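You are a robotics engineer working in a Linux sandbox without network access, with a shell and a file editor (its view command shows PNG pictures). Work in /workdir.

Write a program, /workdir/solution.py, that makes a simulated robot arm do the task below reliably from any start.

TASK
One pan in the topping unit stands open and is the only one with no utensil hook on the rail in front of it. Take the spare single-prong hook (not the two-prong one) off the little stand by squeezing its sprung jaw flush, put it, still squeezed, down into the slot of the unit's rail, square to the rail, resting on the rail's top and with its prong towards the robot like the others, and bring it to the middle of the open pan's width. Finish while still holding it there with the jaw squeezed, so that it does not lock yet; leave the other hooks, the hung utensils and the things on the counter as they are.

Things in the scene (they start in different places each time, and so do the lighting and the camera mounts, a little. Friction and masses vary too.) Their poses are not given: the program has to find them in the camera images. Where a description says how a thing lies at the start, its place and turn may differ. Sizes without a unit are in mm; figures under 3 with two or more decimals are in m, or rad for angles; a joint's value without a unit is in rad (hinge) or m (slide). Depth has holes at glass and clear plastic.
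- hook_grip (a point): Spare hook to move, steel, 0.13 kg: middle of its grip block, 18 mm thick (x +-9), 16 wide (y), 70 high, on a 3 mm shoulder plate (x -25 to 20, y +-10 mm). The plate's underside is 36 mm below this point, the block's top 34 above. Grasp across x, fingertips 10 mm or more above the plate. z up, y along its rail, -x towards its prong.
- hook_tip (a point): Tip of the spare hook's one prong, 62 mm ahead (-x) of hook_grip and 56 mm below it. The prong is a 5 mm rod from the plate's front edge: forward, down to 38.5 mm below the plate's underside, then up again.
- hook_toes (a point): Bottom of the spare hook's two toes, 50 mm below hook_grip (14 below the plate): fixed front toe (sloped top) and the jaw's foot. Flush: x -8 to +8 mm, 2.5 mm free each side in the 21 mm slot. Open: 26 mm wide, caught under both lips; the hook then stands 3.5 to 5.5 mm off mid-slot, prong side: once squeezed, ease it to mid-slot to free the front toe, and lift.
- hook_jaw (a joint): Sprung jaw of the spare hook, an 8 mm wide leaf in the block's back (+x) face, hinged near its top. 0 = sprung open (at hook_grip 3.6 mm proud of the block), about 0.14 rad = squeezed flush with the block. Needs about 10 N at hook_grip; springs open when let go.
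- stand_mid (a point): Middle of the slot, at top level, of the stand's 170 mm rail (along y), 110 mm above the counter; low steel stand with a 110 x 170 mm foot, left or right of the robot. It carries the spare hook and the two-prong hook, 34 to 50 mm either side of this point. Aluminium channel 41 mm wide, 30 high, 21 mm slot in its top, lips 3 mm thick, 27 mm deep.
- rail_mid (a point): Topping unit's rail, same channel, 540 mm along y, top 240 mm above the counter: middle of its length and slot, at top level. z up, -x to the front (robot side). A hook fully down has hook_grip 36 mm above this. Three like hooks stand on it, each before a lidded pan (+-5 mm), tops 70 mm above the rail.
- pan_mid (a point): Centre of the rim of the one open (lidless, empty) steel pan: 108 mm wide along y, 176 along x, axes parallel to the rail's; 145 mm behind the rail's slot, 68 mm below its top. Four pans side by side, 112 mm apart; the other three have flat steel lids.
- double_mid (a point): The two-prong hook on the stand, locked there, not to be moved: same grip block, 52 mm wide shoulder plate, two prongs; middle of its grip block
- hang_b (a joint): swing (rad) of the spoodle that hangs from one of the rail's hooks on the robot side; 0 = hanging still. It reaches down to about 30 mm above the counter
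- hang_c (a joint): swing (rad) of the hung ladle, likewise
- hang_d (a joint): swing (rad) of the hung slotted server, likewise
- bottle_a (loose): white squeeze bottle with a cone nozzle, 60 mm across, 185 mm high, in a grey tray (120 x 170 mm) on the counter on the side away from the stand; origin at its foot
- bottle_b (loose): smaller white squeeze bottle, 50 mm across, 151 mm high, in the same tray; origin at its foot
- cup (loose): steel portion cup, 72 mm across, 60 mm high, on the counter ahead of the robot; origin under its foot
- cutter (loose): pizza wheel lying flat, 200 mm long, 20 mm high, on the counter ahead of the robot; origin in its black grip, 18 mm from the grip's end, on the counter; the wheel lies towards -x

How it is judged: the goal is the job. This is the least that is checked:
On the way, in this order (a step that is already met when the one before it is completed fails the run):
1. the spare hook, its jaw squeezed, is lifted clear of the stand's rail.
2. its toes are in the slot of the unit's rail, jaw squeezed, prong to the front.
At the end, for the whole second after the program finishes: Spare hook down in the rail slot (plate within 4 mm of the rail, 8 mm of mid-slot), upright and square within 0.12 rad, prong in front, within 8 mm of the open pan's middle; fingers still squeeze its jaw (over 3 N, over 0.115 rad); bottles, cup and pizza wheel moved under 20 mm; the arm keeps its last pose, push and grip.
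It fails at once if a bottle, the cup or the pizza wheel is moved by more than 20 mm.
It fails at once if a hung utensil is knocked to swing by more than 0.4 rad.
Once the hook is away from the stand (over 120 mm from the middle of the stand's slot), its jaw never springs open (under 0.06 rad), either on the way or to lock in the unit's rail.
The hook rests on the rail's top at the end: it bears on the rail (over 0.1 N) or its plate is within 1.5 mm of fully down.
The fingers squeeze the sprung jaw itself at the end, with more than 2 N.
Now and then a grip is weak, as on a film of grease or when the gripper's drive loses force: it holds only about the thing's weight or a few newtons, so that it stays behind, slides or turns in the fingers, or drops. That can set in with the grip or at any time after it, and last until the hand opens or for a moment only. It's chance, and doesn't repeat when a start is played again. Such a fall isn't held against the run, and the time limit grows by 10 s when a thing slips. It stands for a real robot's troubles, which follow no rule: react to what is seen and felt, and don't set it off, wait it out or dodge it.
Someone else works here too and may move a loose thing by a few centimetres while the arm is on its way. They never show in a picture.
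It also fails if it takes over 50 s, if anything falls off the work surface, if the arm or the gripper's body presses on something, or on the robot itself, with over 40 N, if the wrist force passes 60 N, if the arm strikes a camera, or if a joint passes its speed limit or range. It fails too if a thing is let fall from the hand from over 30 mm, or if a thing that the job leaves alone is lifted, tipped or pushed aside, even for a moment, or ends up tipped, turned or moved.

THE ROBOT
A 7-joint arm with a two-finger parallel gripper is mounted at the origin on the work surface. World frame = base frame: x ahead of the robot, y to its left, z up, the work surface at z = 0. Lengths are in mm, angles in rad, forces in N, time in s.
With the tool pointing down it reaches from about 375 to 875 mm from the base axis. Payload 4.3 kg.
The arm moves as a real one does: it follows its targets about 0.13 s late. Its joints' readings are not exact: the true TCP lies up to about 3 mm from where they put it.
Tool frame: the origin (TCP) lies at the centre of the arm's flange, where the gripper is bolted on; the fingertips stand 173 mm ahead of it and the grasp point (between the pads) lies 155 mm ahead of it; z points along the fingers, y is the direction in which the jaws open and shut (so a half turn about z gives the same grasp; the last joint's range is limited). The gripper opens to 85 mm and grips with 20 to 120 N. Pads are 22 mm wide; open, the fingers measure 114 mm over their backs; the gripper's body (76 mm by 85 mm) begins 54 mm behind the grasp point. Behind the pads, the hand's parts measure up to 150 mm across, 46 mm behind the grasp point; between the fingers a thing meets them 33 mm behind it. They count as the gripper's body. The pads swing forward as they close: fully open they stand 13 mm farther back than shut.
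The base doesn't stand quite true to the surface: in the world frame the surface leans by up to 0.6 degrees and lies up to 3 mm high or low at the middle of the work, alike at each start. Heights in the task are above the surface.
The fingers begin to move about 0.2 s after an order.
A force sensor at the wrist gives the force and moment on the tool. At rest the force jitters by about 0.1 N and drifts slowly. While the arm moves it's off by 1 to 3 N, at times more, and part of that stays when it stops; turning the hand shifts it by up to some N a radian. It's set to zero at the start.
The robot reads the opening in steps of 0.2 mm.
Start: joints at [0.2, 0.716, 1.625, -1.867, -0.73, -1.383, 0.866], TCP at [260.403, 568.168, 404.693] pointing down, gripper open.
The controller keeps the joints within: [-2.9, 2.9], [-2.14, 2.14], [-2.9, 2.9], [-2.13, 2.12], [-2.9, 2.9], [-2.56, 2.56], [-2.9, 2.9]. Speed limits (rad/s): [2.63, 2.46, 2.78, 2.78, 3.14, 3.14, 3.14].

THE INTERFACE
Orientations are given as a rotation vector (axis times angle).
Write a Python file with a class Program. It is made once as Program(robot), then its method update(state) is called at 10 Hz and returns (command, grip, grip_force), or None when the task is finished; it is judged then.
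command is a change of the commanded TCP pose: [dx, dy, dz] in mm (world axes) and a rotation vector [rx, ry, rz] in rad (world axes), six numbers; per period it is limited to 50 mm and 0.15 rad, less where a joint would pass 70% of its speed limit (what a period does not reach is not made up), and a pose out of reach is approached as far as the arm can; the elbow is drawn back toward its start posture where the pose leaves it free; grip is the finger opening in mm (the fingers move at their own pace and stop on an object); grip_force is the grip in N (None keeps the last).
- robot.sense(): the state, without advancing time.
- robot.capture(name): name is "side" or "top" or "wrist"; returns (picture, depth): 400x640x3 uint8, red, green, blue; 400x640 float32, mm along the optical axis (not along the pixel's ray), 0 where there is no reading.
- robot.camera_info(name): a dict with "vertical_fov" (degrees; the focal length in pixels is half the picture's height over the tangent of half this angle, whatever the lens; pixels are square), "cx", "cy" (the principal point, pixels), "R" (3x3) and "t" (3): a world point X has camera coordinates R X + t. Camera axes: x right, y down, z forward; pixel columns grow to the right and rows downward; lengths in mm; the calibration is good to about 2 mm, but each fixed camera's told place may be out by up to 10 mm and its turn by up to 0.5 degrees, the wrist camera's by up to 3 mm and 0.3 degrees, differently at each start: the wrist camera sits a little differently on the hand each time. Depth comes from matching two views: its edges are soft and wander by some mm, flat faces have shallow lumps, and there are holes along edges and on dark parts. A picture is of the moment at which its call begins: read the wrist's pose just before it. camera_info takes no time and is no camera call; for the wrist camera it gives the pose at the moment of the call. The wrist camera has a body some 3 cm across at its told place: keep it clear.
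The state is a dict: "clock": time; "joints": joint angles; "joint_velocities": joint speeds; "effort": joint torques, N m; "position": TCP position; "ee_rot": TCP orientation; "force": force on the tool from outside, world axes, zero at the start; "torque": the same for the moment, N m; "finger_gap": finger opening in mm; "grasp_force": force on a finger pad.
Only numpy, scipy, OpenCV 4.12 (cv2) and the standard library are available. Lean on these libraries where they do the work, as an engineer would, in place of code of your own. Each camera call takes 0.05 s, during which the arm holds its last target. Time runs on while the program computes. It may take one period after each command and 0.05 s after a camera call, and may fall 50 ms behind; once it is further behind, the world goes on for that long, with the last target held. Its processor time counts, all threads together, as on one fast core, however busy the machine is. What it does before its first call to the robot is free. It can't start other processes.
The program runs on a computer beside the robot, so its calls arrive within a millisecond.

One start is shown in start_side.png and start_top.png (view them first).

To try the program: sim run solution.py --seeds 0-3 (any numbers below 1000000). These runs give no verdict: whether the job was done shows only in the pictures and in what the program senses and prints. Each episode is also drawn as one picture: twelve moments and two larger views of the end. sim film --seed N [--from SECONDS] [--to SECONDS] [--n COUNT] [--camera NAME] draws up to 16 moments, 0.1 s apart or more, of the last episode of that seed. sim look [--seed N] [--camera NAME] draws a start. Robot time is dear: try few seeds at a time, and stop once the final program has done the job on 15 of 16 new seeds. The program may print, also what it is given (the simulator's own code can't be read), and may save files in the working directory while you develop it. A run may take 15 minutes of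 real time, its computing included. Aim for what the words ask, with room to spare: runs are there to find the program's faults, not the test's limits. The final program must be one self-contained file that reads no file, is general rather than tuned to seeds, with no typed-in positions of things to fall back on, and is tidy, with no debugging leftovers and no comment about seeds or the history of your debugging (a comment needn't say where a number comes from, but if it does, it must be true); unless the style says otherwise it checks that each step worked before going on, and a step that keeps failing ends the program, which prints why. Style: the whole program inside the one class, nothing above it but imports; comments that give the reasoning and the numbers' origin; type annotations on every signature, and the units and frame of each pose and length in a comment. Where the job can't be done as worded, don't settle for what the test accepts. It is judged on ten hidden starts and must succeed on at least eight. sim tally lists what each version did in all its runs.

View /workdir/start_side.png

View /workdir/start_top.png

```bash
cd /workdir; ls -la; sim --help; nproc; python3 -c "import matplotlib; print(matplotlib.__version__)"; python3 --version
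```

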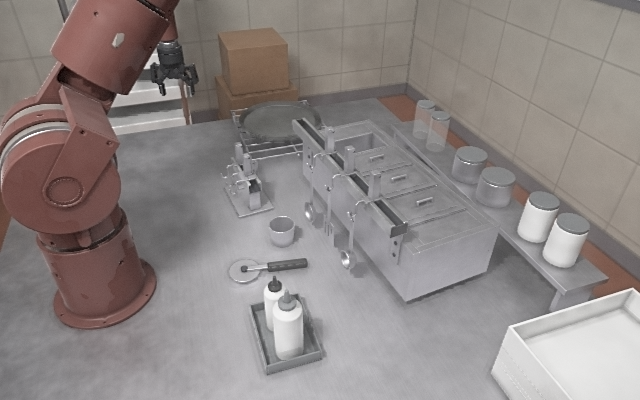

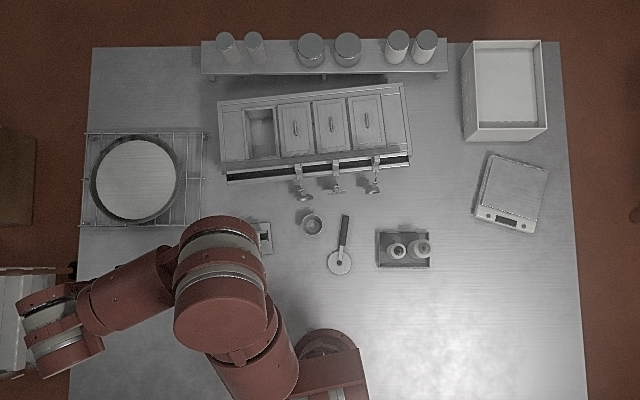

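```text
total 700
drwxr-xr-x  3 agent agent   4096 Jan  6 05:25 .
drwxr-xr-x 23 root  root    4096 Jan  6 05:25 ..
drwxr-xr-x  2 agent agent   4096 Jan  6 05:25 pics
-rw-r--r--  1 agent agent 331578 Jan  1  1970 start_side.png
-rw-r--r--  1 agent agent 370340 Jan  1  1970 start_top.png
usage: sim [-h] {run,look,film,tally} ...

positional arguments:
  {run,look,film,tally}

options:
  -h, --help            show this help message and exit
4
Python 3.13.15
Traceback (most recent call last):
  File "<string>", line 1, in <module>
    import matplotlib; print(matplotlib.__version__)
    ^^^^^^^^^^^^^^^^^
ModuleNotFoundError: No module named 'matplotlib'
```

```bash
cd /workdir; for c in run look film tally; do sim $c --help; done; ls pics; python3 -c "import cv2, scipy, numpy; print(cv2.__version__, scipy.__version__, numpy.__version__)"; for s in 1 2 3; do sim look --seed $s; done
```

```text
usage: sim run [-h] [--seeds SEEDS] [--film] program

positional arguments:
  program

options:
  -h, --help     show this help message and exit
  --seeds SEEDS
  --film
usage: sim look [-h] [--seed SEED] [--camera CAMERA]

options:
  -h, --help       show this help message and exit
  --seed SEED
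  --camera CAMERA
usage: sim film [-h] [--seed SEED] [--from START] [--to STOP] [--n N]
                [--camera CAMERA]

options:
  -h, --help       show this help message and exit
  --seed SEED
  --from START
  --to STOP
  --n N
  --camera CAMERA
usage: sim tally [-h] [program]

positional arguments:
  program

options:
  -h, --help  show this help message and exit
4.12.0 1.16.1 2.3.5
picture: /workdir/pics/look_1.png
picture: /workdir/pics/look_2.png
picture: /workdir/pics/look_3.png
```

View /workdir/pics/look_1.png

View /workdir/pics/look_2.png

View /workdir/pics/look_3.png

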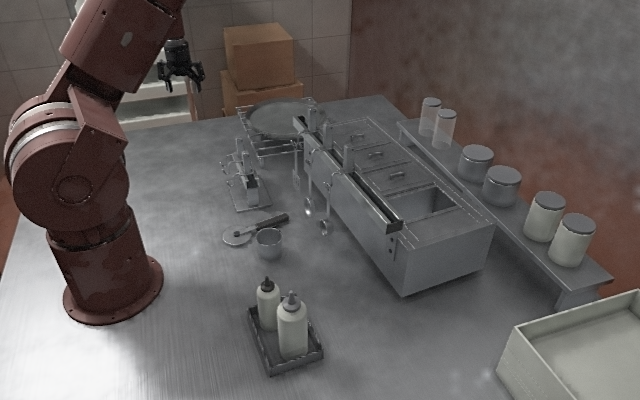

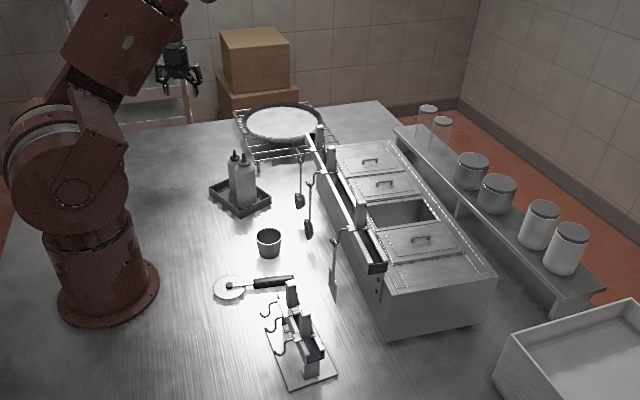

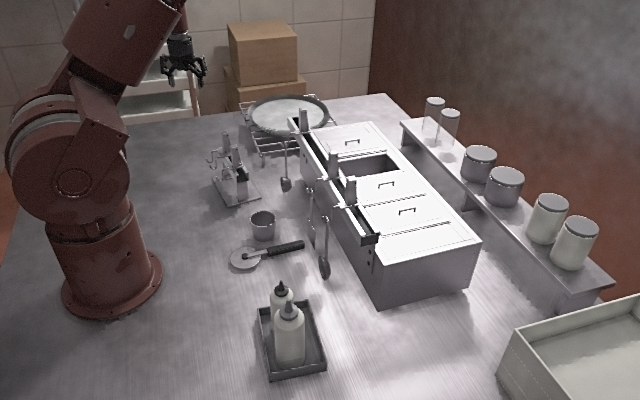

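```bash
mkdir -p /workdir/dev && cd /workdir && cat > dev/probe0.py <<'E'
import numpy as np, pickle, time, os
class Program:
    def __init__(s, robot):
        s.r=robot
    def update(s, st):
        d={'st':st}
        for n in ('side','top','wrist'):
            i=s.r.camera_info(n); d[n]=(s.r.capture(n),i)
        print(st); print({n:d[n][1] for n in ('side','top','wrist')})
        k=len([f for f in os.listdir('dev') if f.startswith('p0_')])
        pickle.dump(d,open(f'dev/p0_{k}.pkl','wb'))
        return None
E
sim run dev/probe0.py --seeds 0-2; ls dev
```

```text
seed 0: ran (1.45 s)
  peaks (forces smoothed over 0.04 s; joint_speed as a share of its limit): {'wrist_N': 0.03, 'joint_speed': 0.0}
  printed:
    {'clock': 0.0, 'joints': array([ 0.19959385,  0.71621265,  1.62433195, -1.86707785, -0.72986156,
           -1.38332131,  0.86591654]), 'joint_velocities': array([-9.38023918e-04, -2.83680287e-04, -1.14311442e-03, -3.35874645e-04,
            3.05482439e-05,  1.86045910e-03, -3.84255396e-05]), 'effort': array([-2.81883035e-01, -8.75521766e+01,  2.62719878e+01,  2.37139683e+01,
           -1.65753811e+00, -2.72893194e-02,  5.36434947e-03]), 'position': array([260.46330555, 568.04016414, 404.31366526]), 'ee_rot': array([ 2.64393341e+00,  1.69653924e+00, -1.18233244e-03]), 'force': array([0., 0., 0.]), 'torque': array([-0.00208056, -0.00134578, -0.00312949]), 'grasp_force': 0.0, 'finger_gap': 85.33200000000001}
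    {'side': {'vertical_fov': 47.45629707863392, 'cx': 311.26752763830353, 'cy': 196.63145052942687, 'R': array([[ 0.93805   , -0.34612952, -0.01601749],
           [-0.21968756, -0.55835798, -0.79998359],
           [ 0.26795444,  0.75394345, -0.59980804]]), 't': array([-493.57483111,  225.19288774, 1120.57377907])}, 'top': {'vertical_fov': 47.378191091314065, 'cx': 325.4228486344429, 'cy': 197.4118961563171, 'R': array([[ 0.00816778, -0.99995529, -0.00476535],
           [-0.99079498, -0.00744881, -0.13516594],
           [ 0.1351244 ,  0.00582549, -0.99081152]]), 't': array([ -19.27862113,  539.40430167, 1520.89017645])}, 'wrist': {'vertical_fov': 66.62977001868417, 'cx': 316.6018155194846, 'cy': 199.5714609137737, 'R': array([[ 9.09101821e-01, -4.16573069e-01, -8.70795322e-04],
           [-4.01977943e-01, -8.77795034e-01,  2.60556352e-01],
           [-1.09305139e-01, -2.36522213e-01, -9.65458248e-01]]), 't': array([ 13.68111166, 569.07614646, 541.04114159])}}
seed 1: ran (1.45 s)
  peaks (forces smoothed over 0.04 s; joint_speed as a share of its limit): {'wrist_N': 0.03, 'joint_speed': 0.0}
  printed:
    {'clock': 0.0, 'joints': array([ 0.19960443,  0.71622234,  1.62431721, -1.86708837, -0.72985858,
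           -1.38329335,  0.86589564]), 'joint_velocities': array([-8.01175515e-04,  6.38656606e-05,  6.42338796e-04,  4.73713800e-04,
            1.48019836e-04,  1.15010904e-03,  2.29685427e-04]), 'effort': array([-2.81097186e-01, -8.75463291e+01,  2.62747989e+01,  2.37209290e+01,
           -1.65232926e+00, -2.50434824e-02,  5.27279386e-03]), 'position': array([260.4578182 , 568.04222777, 404.30297556]), 'ee_rot': array([ 2.64392341e+00,  1.69658260e+00, -1.20439963e-03]), 'force': array([0., 0., 0.]), 'torque': array([ 0.00308821, -0.00706569,  0.00209046]), 'grasp_force': 0.0, 'finger_gap': 85.33200000000001}
    {'side': {'vertical_fov': 47.45629707863392, 'cx': 311.26752763830353, 'cy': 196.63145052942687, 'R': array([[ 0.95054739, -0.31047737, -0.00796651],
           [-0.19035139, -0.562122  , -0.80485104],
           [ 0.24540988,  0.76656549, -0.5934234 ]]), 't': array([-488.01813626,  218.24605167, 1127.20550412])}, 'top': {'vertical_fov': 47.378191091314065, 'cx': 325.4228486344429, 'cy': 197.4118961563171, 'R': array([[ 0.01436092, -0.9998146 ,  0.01282663],
           [-0.99012628, -0.01600835, -0.13926118],
           [ 0.13944069, -0.01070007, -0.99017261]]), 't': array([ -26.46543286,  537.34114911, 1498.10150133])}, 'wrist': {'vertical_fov': 66.62977001868417, 'cx': 316.6018155194846, 'cy': 199.5714609137737, 'R': array([[ 9.09101821e-01, -4.16573069e-01, -8.70795322e-04],
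           [-4.01977943e-01, -8.77795034e-01,  2.60556352e-01],
           [-1.09305139e-01, -2.36522213e-01, -9.65458248e-01]]), 't': array([ 13.67924101, 569.0776081 , 541.03465751])}}
seed 2: ran (1.45 s)
  peaks (forces smoothed over 0.04 s; joint_speed as a share of its limit): {'wrist_N': 0.03, 'joint_speed': 0.0}
  printed:
    {'clock': 0.0, 'joints': array([ 0.19961865,  0.7162227 ,  1.62432401, -1.86707884, -0.72987008,
           -1.38328487,  0.86590269]), 'joint_velocities': array([ 5.81180578e-04,  4.37251665e-04,  1.92753672e-04, -1.01812623e-03,
            3.24942834e-05,  6.72603882e-04, -5.95952902e-05]), 'effort': array([-2.81988526e-01, -8.75516965e+01,  2.62660594e+01,  2.37139045e+01,
           -1.65593613e+00, -2.68924601e-02, -9.60610418e-04]), 'position': array([260.4505294 , 568.05234594, 404.30819528]), 'ee_rot': array([ 2.64393165e+00,  1.69660320e+00, -1.17967773e-03]), 'force': array([0., 0., 0.]), 'torque': array([ 0.00077776,  0.0040576 , -0.00220992]), 'grasp_force': 0.0, 'finger_gap': 85.33200000000001}
    {'side': {'vertical_fov': 47.45629707863392, 'cx': 311.26752763830353, 'cy': 196.63145052942687, 'R': array([[ 0.947828  , -0.31799317,  0.02241509],
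           [-0.16796825, -0.55794229, -0.81270355],
           [ 0.2709405 ,  0.76653816, -0.58224608]]), 't': array([-502.431025  ,  235.78002111, 1110.66370017])}, 'top': {'vertical_fov': 47.378191091314065, 'cx': 325.4228486344429, 'cy': 197.4118961563171, 'R': array([[ 0.00175896, -0.99952748, -0.03068756],
           [-0.99068179,  0.00243747, -0.13617509],
           [ 0.13618555,  0.03064114, -0.99020938]]), 't': array([  15.01450432,  534.8851462 , 1505.55585015])}, 'wrist': {'vertical_fov': 66.62977001868417, 'cx': 316.6018155194846, 'cy': 199.5714609137737, 'R': array([[ 9.09101821e-01, -4.16573069e-01, -8.70795322e-04],
           [-4.01977943e-01, -8.77795034e-01,  2.60556352e-01],
           [-1.09305139e-01, -2.36522213e-01, -9.65458248e-01]]), 't': array([ 13.67677972, 569.08809657, 541.02962409])}}
3 run
p0_0.pkl
p0_1.pkl
p0_2.pkl
probe0.py
```

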